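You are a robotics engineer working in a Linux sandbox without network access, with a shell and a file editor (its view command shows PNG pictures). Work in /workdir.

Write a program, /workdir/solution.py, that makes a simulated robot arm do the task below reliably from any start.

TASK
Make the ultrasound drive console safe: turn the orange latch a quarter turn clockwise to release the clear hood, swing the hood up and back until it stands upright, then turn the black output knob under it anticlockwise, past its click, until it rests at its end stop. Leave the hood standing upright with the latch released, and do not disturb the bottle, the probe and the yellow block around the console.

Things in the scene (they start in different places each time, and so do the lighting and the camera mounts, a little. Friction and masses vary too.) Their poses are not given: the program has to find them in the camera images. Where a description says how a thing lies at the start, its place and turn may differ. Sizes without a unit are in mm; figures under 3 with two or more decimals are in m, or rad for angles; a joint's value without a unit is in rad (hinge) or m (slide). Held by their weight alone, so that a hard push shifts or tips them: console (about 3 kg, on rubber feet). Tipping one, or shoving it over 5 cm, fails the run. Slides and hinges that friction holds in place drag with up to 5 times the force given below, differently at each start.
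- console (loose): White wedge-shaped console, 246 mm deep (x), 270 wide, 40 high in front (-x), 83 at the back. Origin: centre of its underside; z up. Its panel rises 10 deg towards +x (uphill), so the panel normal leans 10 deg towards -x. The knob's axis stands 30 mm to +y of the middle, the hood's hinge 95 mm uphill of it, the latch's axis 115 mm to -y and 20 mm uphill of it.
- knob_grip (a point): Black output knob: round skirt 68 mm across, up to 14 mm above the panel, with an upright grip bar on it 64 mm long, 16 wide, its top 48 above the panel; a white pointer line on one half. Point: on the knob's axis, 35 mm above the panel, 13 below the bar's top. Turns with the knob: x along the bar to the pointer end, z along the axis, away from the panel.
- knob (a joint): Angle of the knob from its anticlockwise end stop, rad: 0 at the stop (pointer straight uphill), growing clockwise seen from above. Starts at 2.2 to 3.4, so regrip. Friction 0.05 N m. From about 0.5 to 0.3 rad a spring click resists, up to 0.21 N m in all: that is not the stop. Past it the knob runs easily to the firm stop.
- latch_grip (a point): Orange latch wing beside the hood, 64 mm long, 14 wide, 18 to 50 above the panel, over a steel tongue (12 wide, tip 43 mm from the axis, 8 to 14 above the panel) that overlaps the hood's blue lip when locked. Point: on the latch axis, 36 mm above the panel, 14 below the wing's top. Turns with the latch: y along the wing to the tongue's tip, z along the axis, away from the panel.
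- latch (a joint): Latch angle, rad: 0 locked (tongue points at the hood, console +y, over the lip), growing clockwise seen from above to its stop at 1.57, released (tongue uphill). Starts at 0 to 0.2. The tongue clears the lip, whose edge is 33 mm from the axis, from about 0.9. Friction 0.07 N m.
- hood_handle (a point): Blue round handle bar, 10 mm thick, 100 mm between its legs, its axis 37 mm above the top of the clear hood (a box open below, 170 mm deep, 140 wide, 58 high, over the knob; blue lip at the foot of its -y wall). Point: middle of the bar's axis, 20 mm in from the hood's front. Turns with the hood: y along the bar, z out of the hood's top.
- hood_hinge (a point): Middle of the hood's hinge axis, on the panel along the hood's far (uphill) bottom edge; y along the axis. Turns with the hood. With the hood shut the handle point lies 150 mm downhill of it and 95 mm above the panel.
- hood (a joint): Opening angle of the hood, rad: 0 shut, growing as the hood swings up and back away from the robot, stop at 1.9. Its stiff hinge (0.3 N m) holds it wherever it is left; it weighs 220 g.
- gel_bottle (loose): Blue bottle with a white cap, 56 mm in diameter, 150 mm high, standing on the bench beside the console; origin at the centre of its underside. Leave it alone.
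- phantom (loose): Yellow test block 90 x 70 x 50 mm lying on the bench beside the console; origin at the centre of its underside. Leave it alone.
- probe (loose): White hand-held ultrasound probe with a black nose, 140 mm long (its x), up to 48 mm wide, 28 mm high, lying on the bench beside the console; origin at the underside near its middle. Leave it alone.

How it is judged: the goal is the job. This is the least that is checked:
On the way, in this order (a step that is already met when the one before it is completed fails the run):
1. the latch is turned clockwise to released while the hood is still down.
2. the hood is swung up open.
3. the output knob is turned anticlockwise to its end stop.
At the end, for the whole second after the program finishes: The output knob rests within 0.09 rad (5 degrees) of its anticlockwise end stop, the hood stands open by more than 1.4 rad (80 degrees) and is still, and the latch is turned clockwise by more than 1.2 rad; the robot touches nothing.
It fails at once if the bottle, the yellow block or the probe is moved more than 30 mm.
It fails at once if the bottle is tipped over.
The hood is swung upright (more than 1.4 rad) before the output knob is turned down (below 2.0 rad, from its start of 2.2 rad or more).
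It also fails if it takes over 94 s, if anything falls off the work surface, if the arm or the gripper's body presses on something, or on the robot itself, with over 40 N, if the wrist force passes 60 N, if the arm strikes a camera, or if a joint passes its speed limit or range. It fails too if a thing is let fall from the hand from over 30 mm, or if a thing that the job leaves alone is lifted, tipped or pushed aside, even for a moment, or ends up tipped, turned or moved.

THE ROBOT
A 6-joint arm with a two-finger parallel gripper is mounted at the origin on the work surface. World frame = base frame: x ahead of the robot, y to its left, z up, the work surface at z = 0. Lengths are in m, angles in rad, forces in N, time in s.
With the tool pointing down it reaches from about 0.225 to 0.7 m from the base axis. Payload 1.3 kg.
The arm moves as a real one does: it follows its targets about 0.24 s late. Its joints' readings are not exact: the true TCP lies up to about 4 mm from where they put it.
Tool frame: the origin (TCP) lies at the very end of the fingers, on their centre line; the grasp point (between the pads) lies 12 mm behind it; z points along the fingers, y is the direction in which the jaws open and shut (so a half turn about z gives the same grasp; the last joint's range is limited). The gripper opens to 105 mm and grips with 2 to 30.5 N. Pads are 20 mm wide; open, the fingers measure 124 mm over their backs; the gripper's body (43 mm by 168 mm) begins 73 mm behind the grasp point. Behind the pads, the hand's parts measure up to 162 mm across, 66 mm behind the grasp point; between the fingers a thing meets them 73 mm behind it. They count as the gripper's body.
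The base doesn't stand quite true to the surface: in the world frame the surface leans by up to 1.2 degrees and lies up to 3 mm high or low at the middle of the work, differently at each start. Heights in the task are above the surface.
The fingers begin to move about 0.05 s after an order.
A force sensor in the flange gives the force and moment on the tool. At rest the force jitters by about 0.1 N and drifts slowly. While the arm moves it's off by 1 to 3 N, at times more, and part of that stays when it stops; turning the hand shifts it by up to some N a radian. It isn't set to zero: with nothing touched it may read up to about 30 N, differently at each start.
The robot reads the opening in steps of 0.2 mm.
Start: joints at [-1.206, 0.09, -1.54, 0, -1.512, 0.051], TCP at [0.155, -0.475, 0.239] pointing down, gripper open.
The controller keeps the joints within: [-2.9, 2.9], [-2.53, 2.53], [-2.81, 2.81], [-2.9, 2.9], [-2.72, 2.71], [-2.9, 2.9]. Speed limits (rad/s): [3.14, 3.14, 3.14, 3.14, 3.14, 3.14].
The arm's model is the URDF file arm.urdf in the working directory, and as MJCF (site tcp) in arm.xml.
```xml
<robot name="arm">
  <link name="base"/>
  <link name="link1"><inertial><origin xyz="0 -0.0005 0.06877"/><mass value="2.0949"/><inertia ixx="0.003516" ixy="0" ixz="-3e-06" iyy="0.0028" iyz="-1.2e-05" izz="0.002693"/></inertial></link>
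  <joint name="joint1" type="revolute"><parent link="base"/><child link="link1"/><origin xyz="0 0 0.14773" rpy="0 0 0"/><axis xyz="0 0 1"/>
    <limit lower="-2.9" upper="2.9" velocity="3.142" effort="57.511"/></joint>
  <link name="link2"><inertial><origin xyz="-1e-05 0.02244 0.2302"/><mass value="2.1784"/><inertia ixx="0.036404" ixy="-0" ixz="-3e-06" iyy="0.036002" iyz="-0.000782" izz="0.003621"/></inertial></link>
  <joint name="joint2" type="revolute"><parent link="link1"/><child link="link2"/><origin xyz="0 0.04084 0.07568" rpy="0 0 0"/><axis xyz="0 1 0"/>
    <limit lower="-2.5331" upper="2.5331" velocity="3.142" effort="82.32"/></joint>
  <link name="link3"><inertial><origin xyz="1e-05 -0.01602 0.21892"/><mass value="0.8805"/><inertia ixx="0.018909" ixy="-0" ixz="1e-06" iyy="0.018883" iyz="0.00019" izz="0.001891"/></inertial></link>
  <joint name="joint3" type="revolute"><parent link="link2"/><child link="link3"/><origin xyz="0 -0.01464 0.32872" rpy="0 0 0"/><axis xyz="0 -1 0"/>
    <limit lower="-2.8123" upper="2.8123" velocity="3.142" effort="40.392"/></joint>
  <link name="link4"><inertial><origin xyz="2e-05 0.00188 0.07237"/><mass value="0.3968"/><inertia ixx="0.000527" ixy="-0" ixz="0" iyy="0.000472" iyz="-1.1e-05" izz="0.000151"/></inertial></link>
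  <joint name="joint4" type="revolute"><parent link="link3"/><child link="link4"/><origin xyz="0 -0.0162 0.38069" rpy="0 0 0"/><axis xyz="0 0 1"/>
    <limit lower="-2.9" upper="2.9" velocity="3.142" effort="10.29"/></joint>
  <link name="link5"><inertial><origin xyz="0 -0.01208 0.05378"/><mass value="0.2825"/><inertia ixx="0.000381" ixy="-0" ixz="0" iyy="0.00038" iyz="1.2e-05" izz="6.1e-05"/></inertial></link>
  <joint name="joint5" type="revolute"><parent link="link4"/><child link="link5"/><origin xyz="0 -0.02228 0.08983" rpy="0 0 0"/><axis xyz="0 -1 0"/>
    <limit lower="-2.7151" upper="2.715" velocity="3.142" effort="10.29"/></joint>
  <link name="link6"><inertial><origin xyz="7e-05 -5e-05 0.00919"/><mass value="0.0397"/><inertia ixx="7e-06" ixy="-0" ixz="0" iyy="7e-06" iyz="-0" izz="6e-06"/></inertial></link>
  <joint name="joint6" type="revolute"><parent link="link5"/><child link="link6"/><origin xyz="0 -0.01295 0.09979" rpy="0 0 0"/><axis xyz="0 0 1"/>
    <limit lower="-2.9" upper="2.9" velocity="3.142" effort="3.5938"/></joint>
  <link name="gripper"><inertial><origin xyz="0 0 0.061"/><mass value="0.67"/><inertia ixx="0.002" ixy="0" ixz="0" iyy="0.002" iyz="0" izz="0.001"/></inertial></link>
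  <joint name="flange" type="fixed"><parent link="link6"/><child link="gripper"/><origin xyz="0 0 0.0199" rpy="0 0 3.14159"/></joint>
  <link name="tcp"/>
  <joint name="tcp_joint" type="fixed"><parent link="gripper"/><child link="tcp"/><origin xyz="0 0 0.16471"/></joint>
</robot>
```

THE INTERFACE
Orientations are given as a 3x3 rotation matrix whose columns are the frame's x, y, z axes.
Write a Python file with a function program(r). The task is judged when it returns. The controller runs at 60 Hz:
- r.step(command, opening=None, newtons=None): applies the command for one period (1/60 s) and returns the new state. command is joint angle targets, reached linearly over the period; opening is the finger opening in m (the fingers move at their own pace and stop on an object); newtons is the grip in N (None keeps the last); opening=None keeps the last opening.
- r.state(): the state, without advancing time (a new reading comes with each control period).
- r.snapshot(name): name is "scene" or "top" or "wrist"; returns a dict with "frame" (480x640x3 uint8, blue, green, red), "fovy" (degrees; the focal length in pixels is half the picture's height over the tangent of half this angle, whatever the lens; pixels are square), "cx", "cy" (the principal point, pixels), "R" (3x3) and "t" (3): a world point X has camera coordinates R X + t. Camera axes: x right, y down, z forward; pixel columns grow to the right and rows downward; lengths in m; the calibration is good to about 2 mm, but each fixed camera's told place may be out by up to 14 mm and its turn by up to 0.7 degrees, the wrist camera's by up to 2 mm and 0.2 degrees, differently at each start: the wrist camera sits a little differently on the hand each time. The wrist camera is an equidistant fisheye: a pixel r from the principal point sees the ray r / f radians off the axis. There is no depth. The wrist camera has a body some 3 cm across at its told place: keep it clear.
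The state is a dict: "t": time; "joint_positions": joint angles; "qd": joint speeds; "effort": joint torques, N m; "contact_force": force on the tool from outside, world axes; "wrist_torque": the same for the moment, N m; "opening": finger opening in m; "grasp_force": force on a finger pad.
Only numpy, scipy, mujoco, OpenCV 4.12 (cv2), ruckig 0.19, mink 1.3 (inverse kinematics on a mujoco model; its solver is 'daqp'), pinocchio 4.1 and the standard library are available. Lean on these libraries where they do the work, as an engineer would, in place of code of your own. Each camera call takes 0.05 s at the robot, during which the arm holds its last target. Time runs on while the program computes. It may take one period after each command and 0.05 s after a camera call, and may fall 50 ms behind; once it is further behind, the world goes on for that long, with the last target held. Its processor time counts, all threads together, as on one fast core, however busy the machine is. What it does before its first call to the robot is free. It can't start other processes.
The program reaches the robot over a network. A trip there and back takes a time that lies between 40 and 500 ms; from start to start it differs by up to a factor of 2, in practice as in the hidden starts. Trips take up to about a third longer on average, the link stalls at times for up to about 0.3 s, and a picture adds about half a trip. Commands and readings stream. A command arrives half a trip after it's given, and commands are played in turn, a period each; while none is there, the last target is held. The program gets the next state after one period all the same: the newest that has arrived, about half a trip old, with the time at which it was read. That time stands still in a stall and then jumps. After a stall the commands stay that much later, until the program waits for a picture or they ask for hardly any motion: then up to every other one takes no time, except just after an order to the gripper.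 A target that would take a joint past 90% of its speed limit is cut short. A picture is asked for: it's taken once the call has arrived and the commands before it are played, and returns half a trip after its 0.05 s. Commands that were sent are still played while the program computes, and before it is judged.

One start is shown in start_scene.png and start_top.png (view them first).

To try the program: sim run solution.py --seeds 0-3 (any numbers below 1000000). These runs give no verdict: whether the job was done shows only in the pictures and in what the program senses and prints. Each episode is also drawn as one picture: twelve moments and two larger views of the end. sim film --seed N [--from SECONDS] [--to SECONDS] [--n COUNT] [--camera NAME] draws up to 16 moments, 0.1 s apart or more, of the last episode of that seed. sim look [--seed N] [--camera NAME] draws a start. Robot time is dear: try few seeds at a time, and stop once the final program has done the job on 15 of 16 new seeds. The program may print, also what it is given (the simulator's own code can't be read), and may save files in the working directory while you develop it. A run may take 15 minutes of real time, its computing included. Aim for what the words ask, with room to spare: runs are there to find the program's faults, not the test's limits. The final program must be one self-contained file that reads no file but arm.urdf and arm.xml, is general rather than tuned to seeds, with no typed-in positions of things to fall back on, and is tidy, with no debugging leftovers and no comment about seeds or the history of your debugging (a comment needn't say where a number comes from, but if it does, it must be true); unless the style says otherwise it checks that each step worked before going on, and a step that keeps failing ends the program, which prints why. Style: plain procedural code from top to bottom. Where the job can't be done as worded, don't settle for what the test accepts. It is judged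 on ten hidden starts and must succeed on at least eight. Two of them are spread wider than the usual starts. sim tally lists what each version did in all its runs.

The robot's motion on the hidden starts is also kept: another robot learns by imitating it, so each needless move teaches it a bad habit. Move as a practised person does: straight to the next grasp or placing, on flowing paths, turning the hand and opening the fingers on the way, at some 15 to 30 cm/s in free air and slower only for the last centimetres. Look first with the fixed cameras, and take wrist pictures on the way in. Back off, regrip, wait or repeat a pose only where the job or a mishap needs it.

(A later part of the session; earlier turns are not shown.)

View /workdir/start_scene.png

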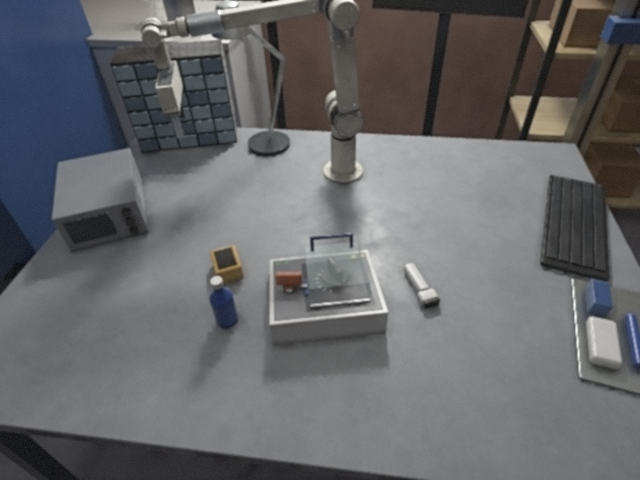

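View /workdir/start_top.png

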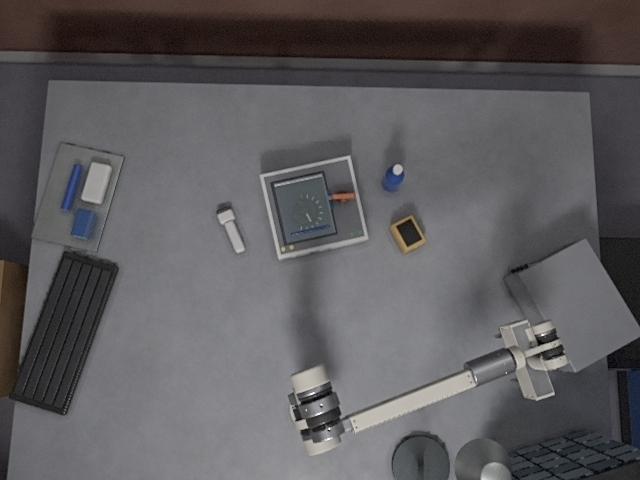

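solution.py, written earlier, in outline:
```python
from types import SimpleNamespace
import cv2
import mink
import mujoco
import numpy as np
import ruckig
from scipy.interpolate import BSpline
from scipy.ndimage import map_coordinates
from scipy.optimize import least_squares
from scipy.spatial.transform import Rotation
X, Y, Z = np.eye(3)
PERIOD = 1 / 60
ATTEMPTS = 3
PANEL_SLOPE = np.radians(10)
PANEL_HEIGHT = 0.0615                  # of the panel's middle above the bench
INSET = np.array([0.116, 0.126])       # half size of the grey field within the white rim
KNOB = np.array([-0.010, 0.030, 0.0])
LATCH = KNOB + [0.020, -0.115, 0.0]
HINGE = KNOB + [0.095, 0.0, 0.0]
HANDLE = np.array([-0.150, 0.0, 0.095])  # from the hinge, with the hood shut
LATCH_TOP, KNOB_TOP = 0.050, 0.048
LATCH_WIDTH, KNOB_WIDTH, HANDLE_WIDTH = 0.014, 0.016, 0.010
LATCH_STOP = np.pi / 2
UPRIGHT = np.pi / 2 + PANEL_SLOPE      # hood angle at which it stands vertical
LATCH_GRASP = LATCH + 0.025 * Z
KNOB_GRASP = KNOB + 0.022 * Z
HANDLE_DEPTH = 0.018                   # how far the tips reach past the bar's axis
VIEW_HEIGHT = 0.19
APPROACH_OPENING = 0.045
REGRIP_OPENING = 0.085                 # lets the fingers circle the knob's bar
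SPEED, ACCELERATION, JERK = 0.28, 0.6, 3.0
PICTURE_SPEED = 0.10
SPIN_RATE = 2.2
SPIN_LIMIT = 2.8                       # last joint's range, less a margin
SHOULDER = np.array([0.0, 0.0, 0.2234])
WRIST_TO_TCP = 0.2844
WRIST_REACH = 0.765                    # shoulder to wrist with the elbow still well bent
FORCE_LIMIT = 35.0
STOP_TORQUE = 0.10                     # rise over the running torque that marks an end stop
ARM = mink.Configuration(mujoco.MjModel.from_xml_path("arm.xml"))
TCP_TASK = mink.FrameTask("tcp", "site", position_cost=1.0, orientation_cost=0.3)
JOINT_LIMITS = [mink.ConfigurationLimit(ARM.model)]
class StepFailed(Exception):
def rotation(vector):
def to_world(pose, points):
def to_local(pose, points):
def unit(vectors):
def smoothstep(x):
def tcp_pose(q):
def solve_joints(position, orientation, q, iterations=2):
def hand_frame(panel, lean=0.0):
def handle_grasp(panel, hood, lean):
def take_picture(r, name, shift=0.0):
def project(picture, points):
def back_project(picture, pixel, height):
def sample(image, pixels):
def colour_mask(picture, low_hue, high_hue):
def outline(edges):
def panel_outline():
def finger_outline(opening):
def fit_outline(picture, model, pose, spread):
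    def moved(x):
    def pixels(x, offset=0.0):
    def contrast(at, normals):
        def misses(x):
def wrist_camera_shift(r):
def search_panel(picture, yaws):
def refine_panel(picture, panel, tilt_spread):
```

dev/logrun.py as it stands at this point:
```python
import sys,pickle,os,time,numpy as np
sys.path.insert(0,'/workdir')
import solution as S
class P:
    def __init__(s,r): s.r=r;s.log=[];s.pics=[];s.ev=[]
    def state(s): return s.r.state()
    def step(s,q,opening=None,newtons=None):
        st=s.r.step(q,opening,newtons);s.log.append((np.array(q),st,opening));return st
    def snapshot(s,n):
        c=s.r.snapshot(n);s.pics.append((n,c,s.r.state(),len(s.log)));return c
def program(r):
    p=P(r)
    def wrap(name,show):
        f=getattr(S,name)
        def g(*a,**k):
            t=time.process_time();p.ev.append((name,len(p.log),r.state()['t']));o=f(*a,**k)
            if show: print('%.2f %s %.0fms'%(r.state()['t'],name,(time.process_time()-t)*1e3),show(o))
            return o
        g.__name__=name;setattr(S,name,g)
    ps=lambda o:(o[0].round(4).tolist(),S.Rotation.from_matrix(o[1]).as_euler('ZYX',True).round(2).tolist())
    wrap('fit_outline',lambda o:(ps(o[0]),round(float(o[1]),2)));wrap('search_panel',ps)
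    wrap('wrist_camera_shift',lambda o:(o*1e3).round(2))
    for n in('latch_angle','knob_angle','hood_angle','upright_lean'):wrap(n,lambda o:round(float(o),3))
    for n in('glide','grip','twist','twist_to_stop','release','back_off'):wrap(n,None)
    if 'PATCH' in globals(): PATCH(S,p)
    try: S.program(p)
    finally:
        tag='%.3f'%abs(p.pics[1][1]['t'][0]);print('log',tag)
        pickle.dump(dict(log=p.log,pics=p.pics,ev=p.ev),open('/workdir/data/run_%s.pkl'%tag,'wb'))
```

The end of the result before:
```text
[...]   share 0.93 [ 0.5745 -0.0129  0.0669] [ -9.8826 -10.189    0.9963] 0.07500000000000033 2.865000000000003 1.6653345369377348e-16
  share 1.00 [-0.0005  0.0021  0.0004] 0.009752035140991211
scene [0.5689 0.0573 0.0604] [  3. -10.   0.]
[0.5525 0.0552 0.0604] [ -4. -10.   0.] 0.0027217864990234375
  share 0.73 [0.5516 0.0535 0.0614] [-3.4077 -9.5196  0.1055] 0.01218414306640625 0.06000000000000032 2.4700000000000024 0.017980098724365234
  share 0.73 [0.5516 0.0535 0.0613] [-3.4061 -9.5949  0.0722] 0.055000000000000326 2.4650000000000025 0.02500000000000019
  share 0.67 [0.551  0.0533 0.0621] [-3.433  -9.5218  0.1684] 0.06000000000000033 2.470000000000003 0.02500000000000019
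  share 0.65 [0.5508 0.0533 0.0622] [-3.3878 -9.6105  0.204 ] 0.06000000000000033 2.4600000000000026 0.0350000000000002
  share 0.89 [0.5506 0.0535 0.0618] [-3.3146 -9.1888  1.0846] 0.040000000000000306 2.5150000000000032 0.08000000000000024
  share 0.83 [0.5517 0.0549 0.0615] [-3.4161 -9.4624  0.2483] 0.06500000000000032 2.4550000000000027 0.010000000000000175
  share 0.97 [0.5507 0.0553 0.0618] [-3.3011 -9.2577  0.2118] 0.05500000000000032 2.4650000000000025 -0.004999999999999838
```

```bash
cd /workdir; sim run dev/logrun.py --seeds 0; cat > dev/ov.py <<'E'
import sys,pickle,cv2,numpy as np
sys.path.insert(0,'.');import solution as S
class F:
    def __init__(s,c):s.c=c
    def snapshot(s,n):return s.c
d=pickle.load(open('data/fit_70.pkl','rb'));pic=S.take_picture(F(d['pics'][4]),'wrist',np.array([-0.0005,0.0021,0.0004]))
p=(np.array([0.5516,0.0535,0.0614]),S.Rotation.from_euler('ZYX',[-3.4,-9.55,.1],True).as_matrix())
im=cv2.resize(pic['frame'],None,fx=3,fy=3,interpolation=cv2.INTER_CUBIC)
for pp,col in((p,(0,0,255)),(S.refine_panel(pic,p,.003),(0,255,0))):
    for x in S.project(pic,S.to_world(pp,S.panel_outline()[0])): cv2.circle(im,tuple(np.round(x*3+1).astype(int)),1,col,-1)
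cv2.imwrite('pics/a.png',im[100:1200,350:1550])
E
python dev/ov.py
```

View /workdir/pics/a.png

```text
seed 0: ran (26.22 s)
  peaks (forces smoothed over 0.04 s; joint_speed as a share of its limit): {'wrist_N': 11.42, 'joint_speed': 0.7}
  printed:
    0.11 fit_outline 9ms (([0.1524, -0.4731, 0.2375], [-71.96, 0.16, 180.0]), 0.95)
    0.11 wrist_camera_shift 25ms [1.58 2.3  0.34]
    0.23 search_panel 25ms ([0.5785, -0.0183, 0.0604], [-10.0, -10.0, 0.0])
    2.75 search_panel 5ms ([0.576, -0.0161, 0.0604], [-10.5, -10.0, 0.0])
    2.75 fit_outline 13ms (([0.575, -0.0152, 0.0667], [-9.96, -10.28, 1.15]), 0.68)
    2.75 latch_angle 5ms 0.055
    2.75 knob_angle 5ms 2.89
    6.44 upright_lean 2ms 0.0
    14.48 fit_outline 11ms (([0.576, -0.0143, 0.0658], [-10.05, -10.43, 1.07]), 0.88)
    14.48 knob_angle 4ms 2.86
    24.51 fit_outline 9ms (([0.5758, -0.0145, 0.0662], [-10.04, -10.4, 1.02]), 0.92)
    24.51 knob_angle 4ms -0.015
    24.51 latch_angle 3ms 1.575
    confirm_safe, attempt 1: the hood's handle is not to be seen.
    24.64 latch_angle 5ms 1.575
    confirm_safe, attempt 2: the hood's handle is not to be seen.
    24.77 latch_angle 6ms 1.575
    confirm_safe, attempt 3: the hood's handle is not to be seen.
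    Giving up: confirm_safe keeps failing.
    log 0.003
seed 0 drawn, picture: /workdir/pics/film_5_0.png
1 run
```

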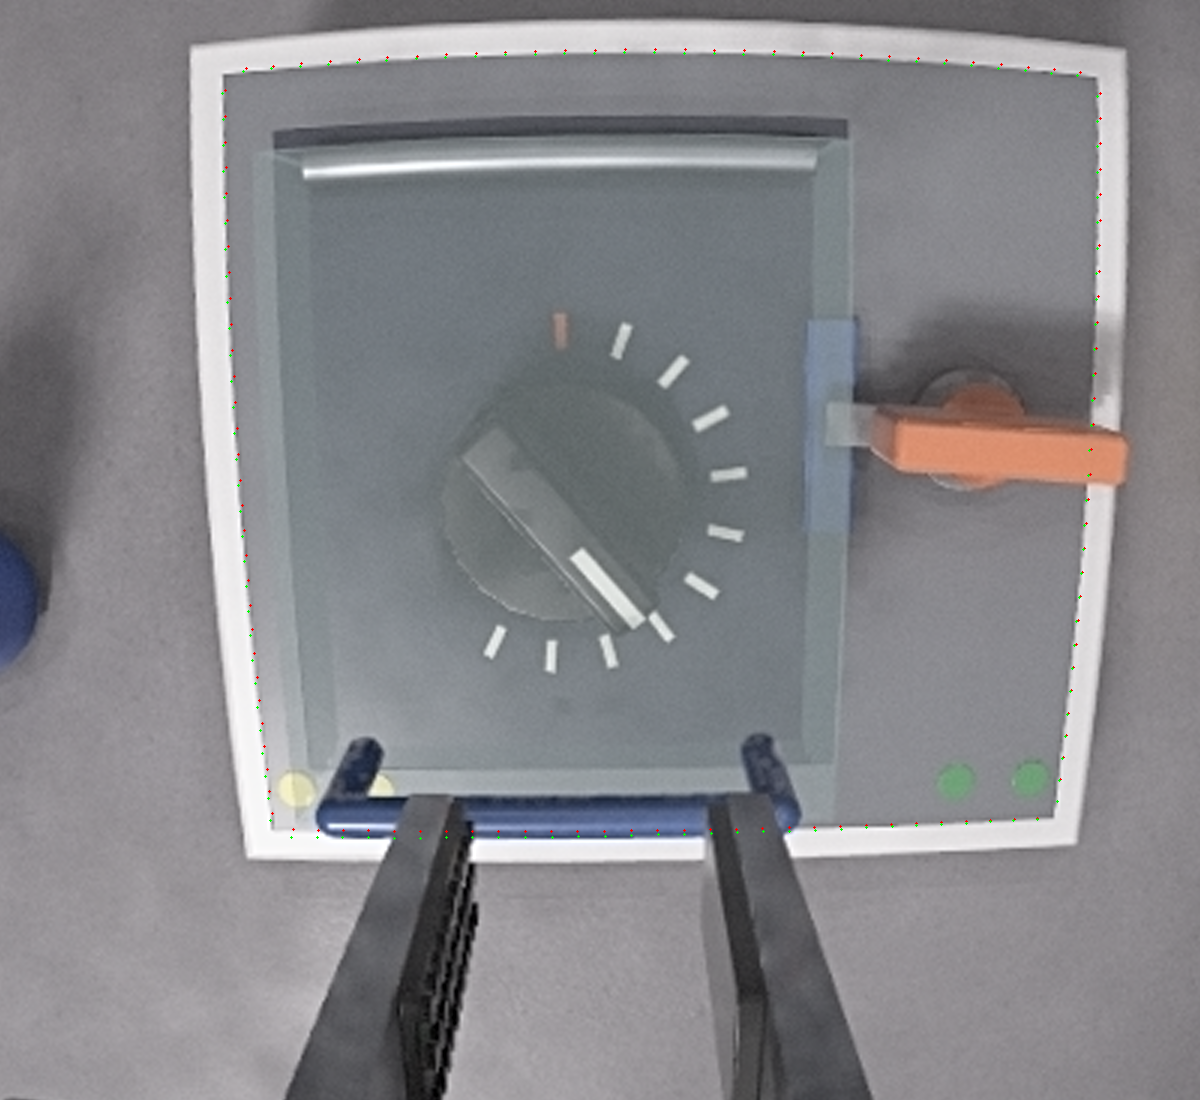

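```bash
cd /workdir; cat > dev/plot.py <<'E'
import sys,pickle,cv2,numpy as np
sys.path.insert(0,'.');import solution as S
def plot(tag):
    d=pickle.load(open('data/run_%s.pkl'%tag,'rb'));L=d['log']
    T=np.array([s['t'] for q,s,o in L]);Q=np.array([q for q,s,o in L]);A=np.array([s['joint_positions'] for q,s,o in L])
    P=[S.tcp_pose(a) for a in A];F=np.array([np.r_[s['contact_force']@p[1],s['wrist_torque']@p[1]] for (q,s,o),p in zip(L,P)]);F-=F[:5].mean(0)
    pos=np.array([p[0] for p in P]);v=np.zeros(len(T));v[3:-3]=np.linalg.norm(pos[6:]-pos[:-6],axis=1)/np.maximum(T[6:]-T[:-6],1e-3)
    rows=[('F tool xyz',F[:,:3],-20,20),('Mz',F[:,5:],-1,1),('speed',v[:,None],0,.4),('q6 cmd/act',np.c_[Q[:,5],A[:,5]],-3,3),('open mm/grip N',np.array([[s['opening']*1e3,s['grasp_force']] for q,s,o in L]),0,100)]
    W,H=1800,170;im=np.full((H*len(rows),W,3),255,np.uint8);x=(T/T[-1]*(W-1))
    for k,(n,Y,lo,hi) in enumerate(rows):
        for t in range(int(T[-1])+1): cv2.line(im,(int(t/T[-1]*W),k*H),(int(t/T[-1]*W),k*H+H),(225,225,225));cv2.putText(im,str(t),(int(t/T[-1]*W),len(rows)*H-3),0,.4,(0,0,0))
        for f in(.25,.5,.75,1):cv2.line(im,(0,int(k*H+f*H)),(W,int(k*H+f*H)),(0,0,0) if f==1 else (200,200,200))
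        for j in range(Y.shape[1]): cv2.polylines(im,[np.c_[x,k*H+H*np.clip((hi-Y[:,j])/(hi-lo),0,1)].astype(np.int32)],False,[(0,0,255),(0,150,0),(255,0,0)][j],1,cv2.LINE_AA)
        cv2.putText(im,'%s %s [%g,%g]'%(tag,n,lo,hi),(3,k*H+14),0,.5,(0,0,0))
    return im,d
if __name__=='__main__':
    o=[plot(t) for t in sys.argv[1:]]
    cv2.imwrite('pics/a.png',np.vstack([i for i,d in o]))
    cv2.imwrite('pics/b.png',np.vstack([np.hstack([c['frame'] for n,c,s,k in d['pics'][2:6]]) for i,d in o]))
E
python dev/plot.py 0.003
```

View /workdir/pics/a.png

View /workdir/pics/b.png

View /workdir/pics/film_5_0.png

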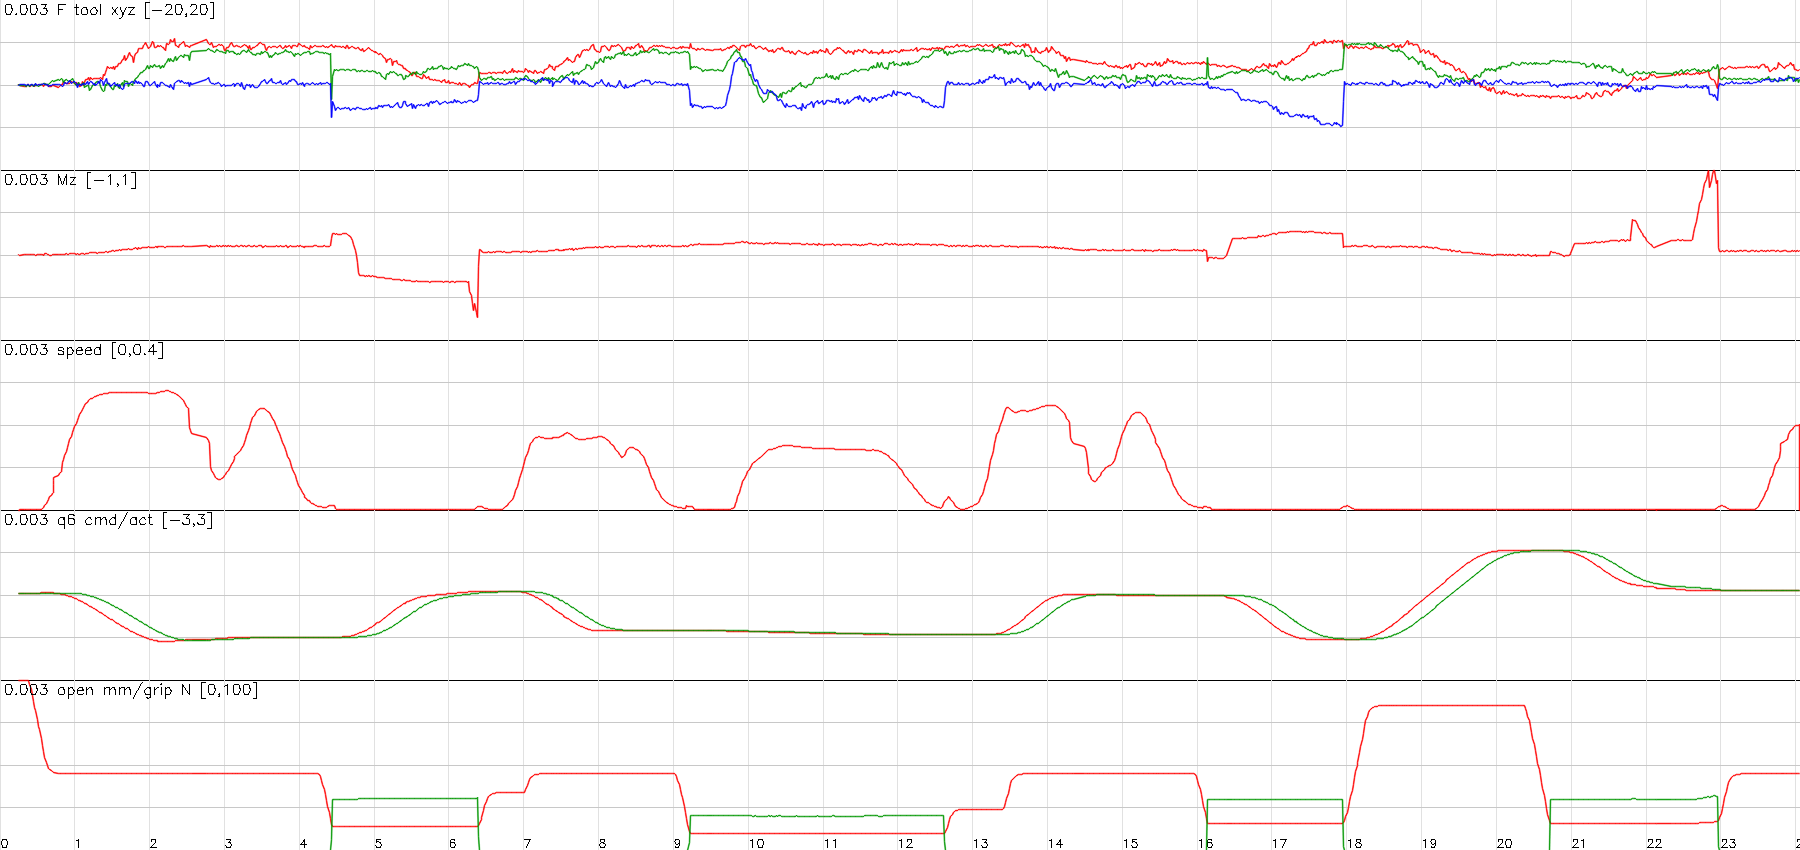

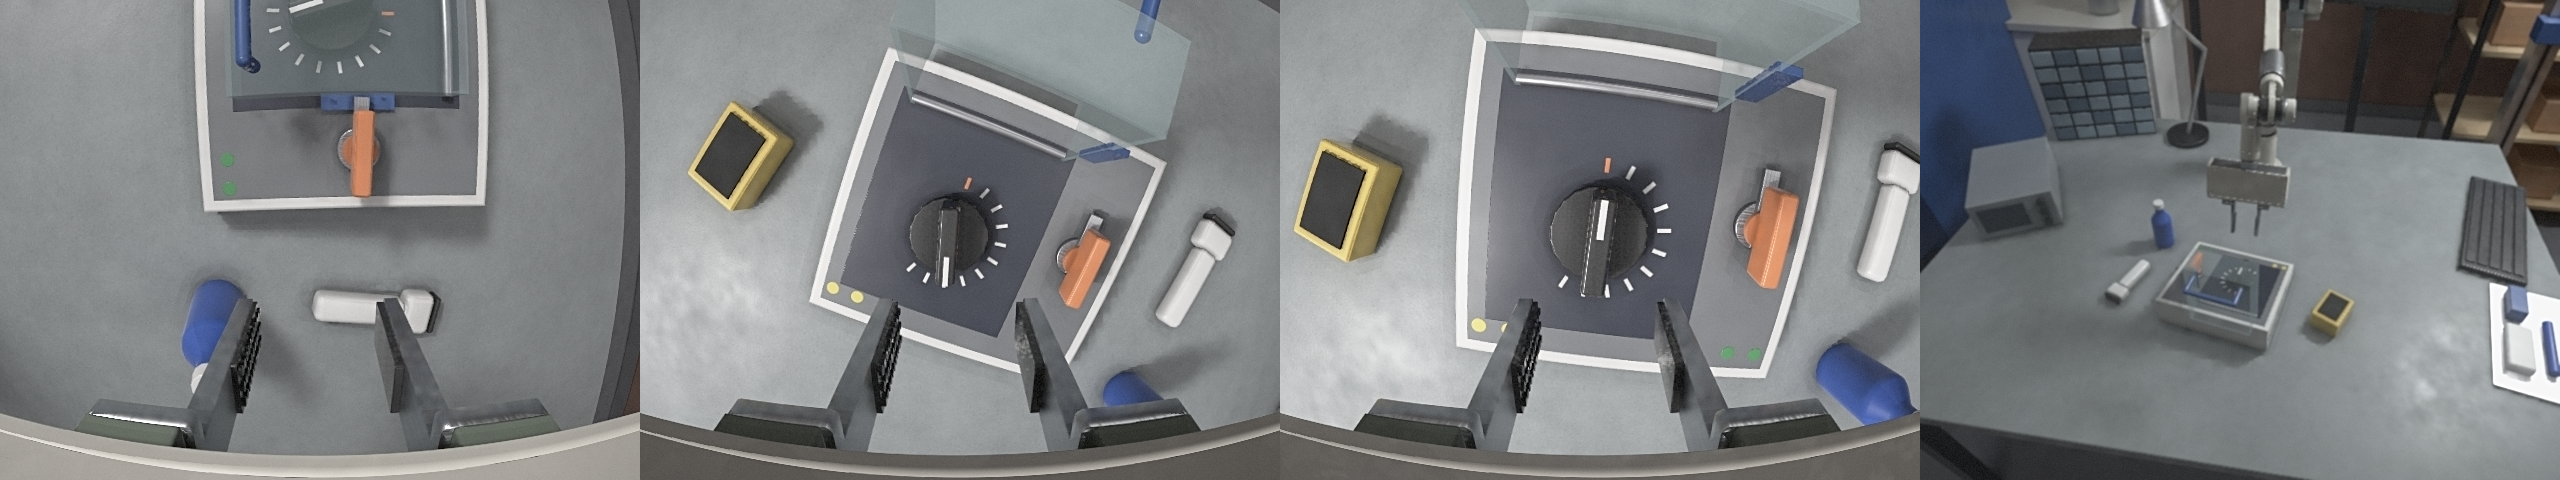

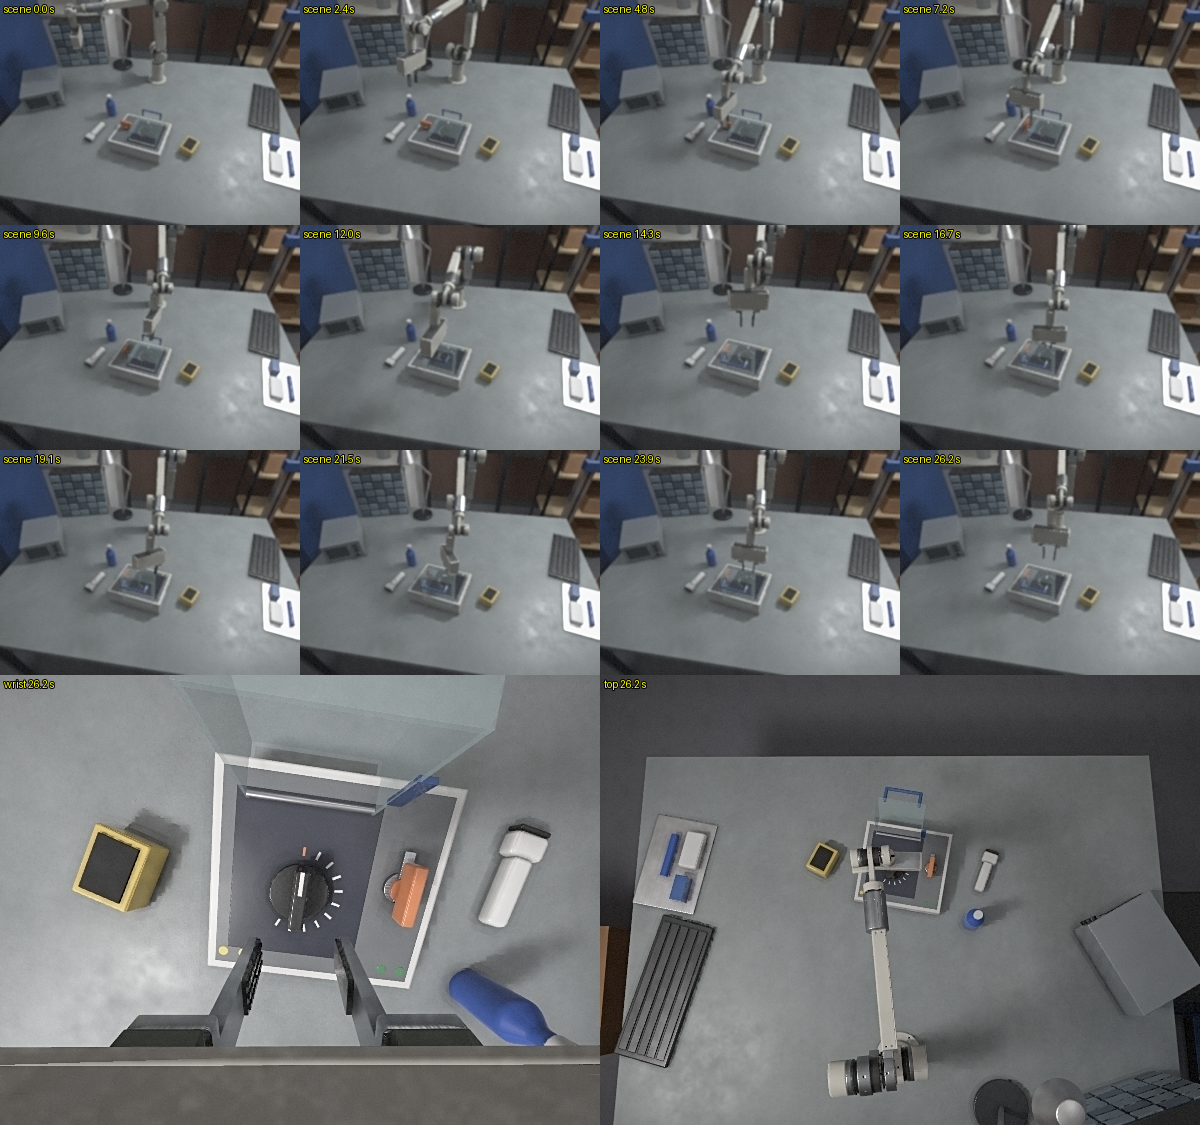

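```bash
cd /workdir; python - <<'E'
import sys,pickle,cv2,numpy as np
sys.path.insert(0,'.');import solution as S
d=pickle.load(open('data/run_0.003.pkl','rb'));L=d['log']
Rp=S.Rotation.from_euler('ZYX',[-10.0,-10.4,1.0],True).as_matrix()@np.diag([1,-1,-1])
for lo,hi in((6.0,6.5),(22.3,23.05)):
  for q,s,o in L[::2]:
    if lo<s['t']<hi:
        R=S.tcp_pose(s['joint_positions'])[1];Rc=S.tcp_pose(q)[1]
        print('%.2f cmd %.3f act %.3f Mz %.3f open %.4f'%(s['t'],S.Rotation.from_matrix(Rp.T@Rc).as_rotvec()[2],S.Rotation.from_matrix(Rp.T@R).as_rotvec()[2],s['wrist_torque']@R[:,2],s['opening']),o)
im=d['pics'][5][1]['frame'];print(cv2.cvtColor(im,cv2.COLOR_BGR2HSV)[288:304,195]);print(im[288:304,195])
im=d['pics'][1][1]['frame'];b=im.astype(int);bl=b[...,0]-b[...,2];print(np.sort(bl[170:270,270:360].ravel())[::-1][[0,20,50,100,150,200,400,800,2000]])
E
```

```text
6.03 cmd 0.023 act -0.078 Mz -0.451 open 0.0139 None
6.07 cmd 0.032 act -0.064 Mz -0.459 open 0.0139 None
6.10 cmd 0.040 act -0.051 Mz -0.458 open 0.0139 None
6.13 cmd 0.048 act -0.039 Mz -0.454 open 0.0139 None
6.17 cmd 0.057 act -0.028 Mz -0.459 open 0.0139 None
6.20 cmd 0.065 act -0.018 Mz -0.459 open 0.0139 None
6.23 cmd 0.073 act -0.008 Mz -0.455 open 0.0139 None
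6.27 cmd 0.082 act 0.002 Mz -0.460 open 0.0139 None
6.30 cmd 0.086 act 0.010 Mz -0.618 open 0.0139 0.034
6.33 cmd 0.086 act 0.018 Mz -0.801 open 0.0139 0.034
6.37 cmd 0.086 act 0.027 Mz -0.817 open 0.0139 0.034
6.40 cmd 0.086 act 0.038 Mz -0.274 open 0.0144 0.034
6.43 cmd 0.086 act 0.051 Mz -0.095 open 0.0179 0.034
6.47 cmd 0.086 act 0.058 Mz -0.113 open 0.0233 None
22.37 cmd -0.057 act 0.032 Mz 0.029 open 0.0159 None
22.40 cmd -0.065 act 0.026 Mz 0.031 open 0.0159 None
22.43 cmd -0.073 act 0.021 Mz 0.033 open 0.0159 None
22.47 cmd -0.082 act 0.016 Mz 0.030 open 0.0159 None
22.50 cmd -0.090 act 0.011 Mz 0.034 open 0.0159 None
22.53 cmd -0.098 act 0.006 Mz 0.027 open 0.0159 None
22.57 cmd -0.107 act 0.001 Mz 0.031 open 0.0159 None
22.60 cmd -0.115 act -0.005 Mz 0.024 open 0.0159 None
22.63 cmd -0.123 act -0.012 Mz 0.035 open 0.0159 None
22.67 cmd -0.132 act -0.017 Mz 0.173 open 0.0159 None
22.70 cmd -0.132 act -0.023 Mz 0.317 open 0.0159 0.045
22.73 cmd -0.132 act -0.030 Mz 0.456 open 0.0161 0.045
22.77 cmd -0.132 act -0.037 Mz 0.571 open 0.0161 0.045
22.80 cmd -0.132 act -0.044 Mz 0.702 open 0.0161 0.045
22.83 cmd -0.132 act -0.051 Mz 0.801 open 0.0161 0.045
22.87 cmd -0.132 act -0.060 Mz 0.650 open 0.0164 0.045
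22.90 cmd -0.132 act -0.068 Mz 0.800 open 0.0164 0.045
22.93 cmd -0.132 act -0.076 Mz 0.916 open 0.0166 0.045
22.97 cmd -0.132 act -0.086 Mz 0.734 open 0.0166 0.045
23.00 cmd -0.132 act -0.100 Mz -0.108 open 0.0193 0.045
23.03 cmd -0.132 act -0.107 Mz -0.097 open 0.0243 None
[[ 90   4 177]
 [ 80   4 177]
 [ 90   3 179]
 [ 90   3 176]
 [ 90   3 169]
 [ 90   3 150]
 [ 90   4 120]
 [ 90   3  91]
 [ 90   7  72]
 [ 90   8  64]
 [105   9  56]
 [105   9  55]
 [100  14  55]
 [100  14  53]
 [ 90  14  55]
 [ 90  12  64]]
[[177 177 174]
 [176 177 174]
 [179 179 177]
 [176 176 174]
 [169 169 167]
 [150 150 148]
 [120 120 118]
 [ 91  91  90]
 [ 72  72  70]
 [ 64  64  62]
 [ 56  55  54]
 [ 55  54  53]
 [ 55  54  52]
 [ 53  52  50]
 [ 55  55  52]
 [ 64  64  61]]
[43 41 40 37 34 30 19 11  9]
```

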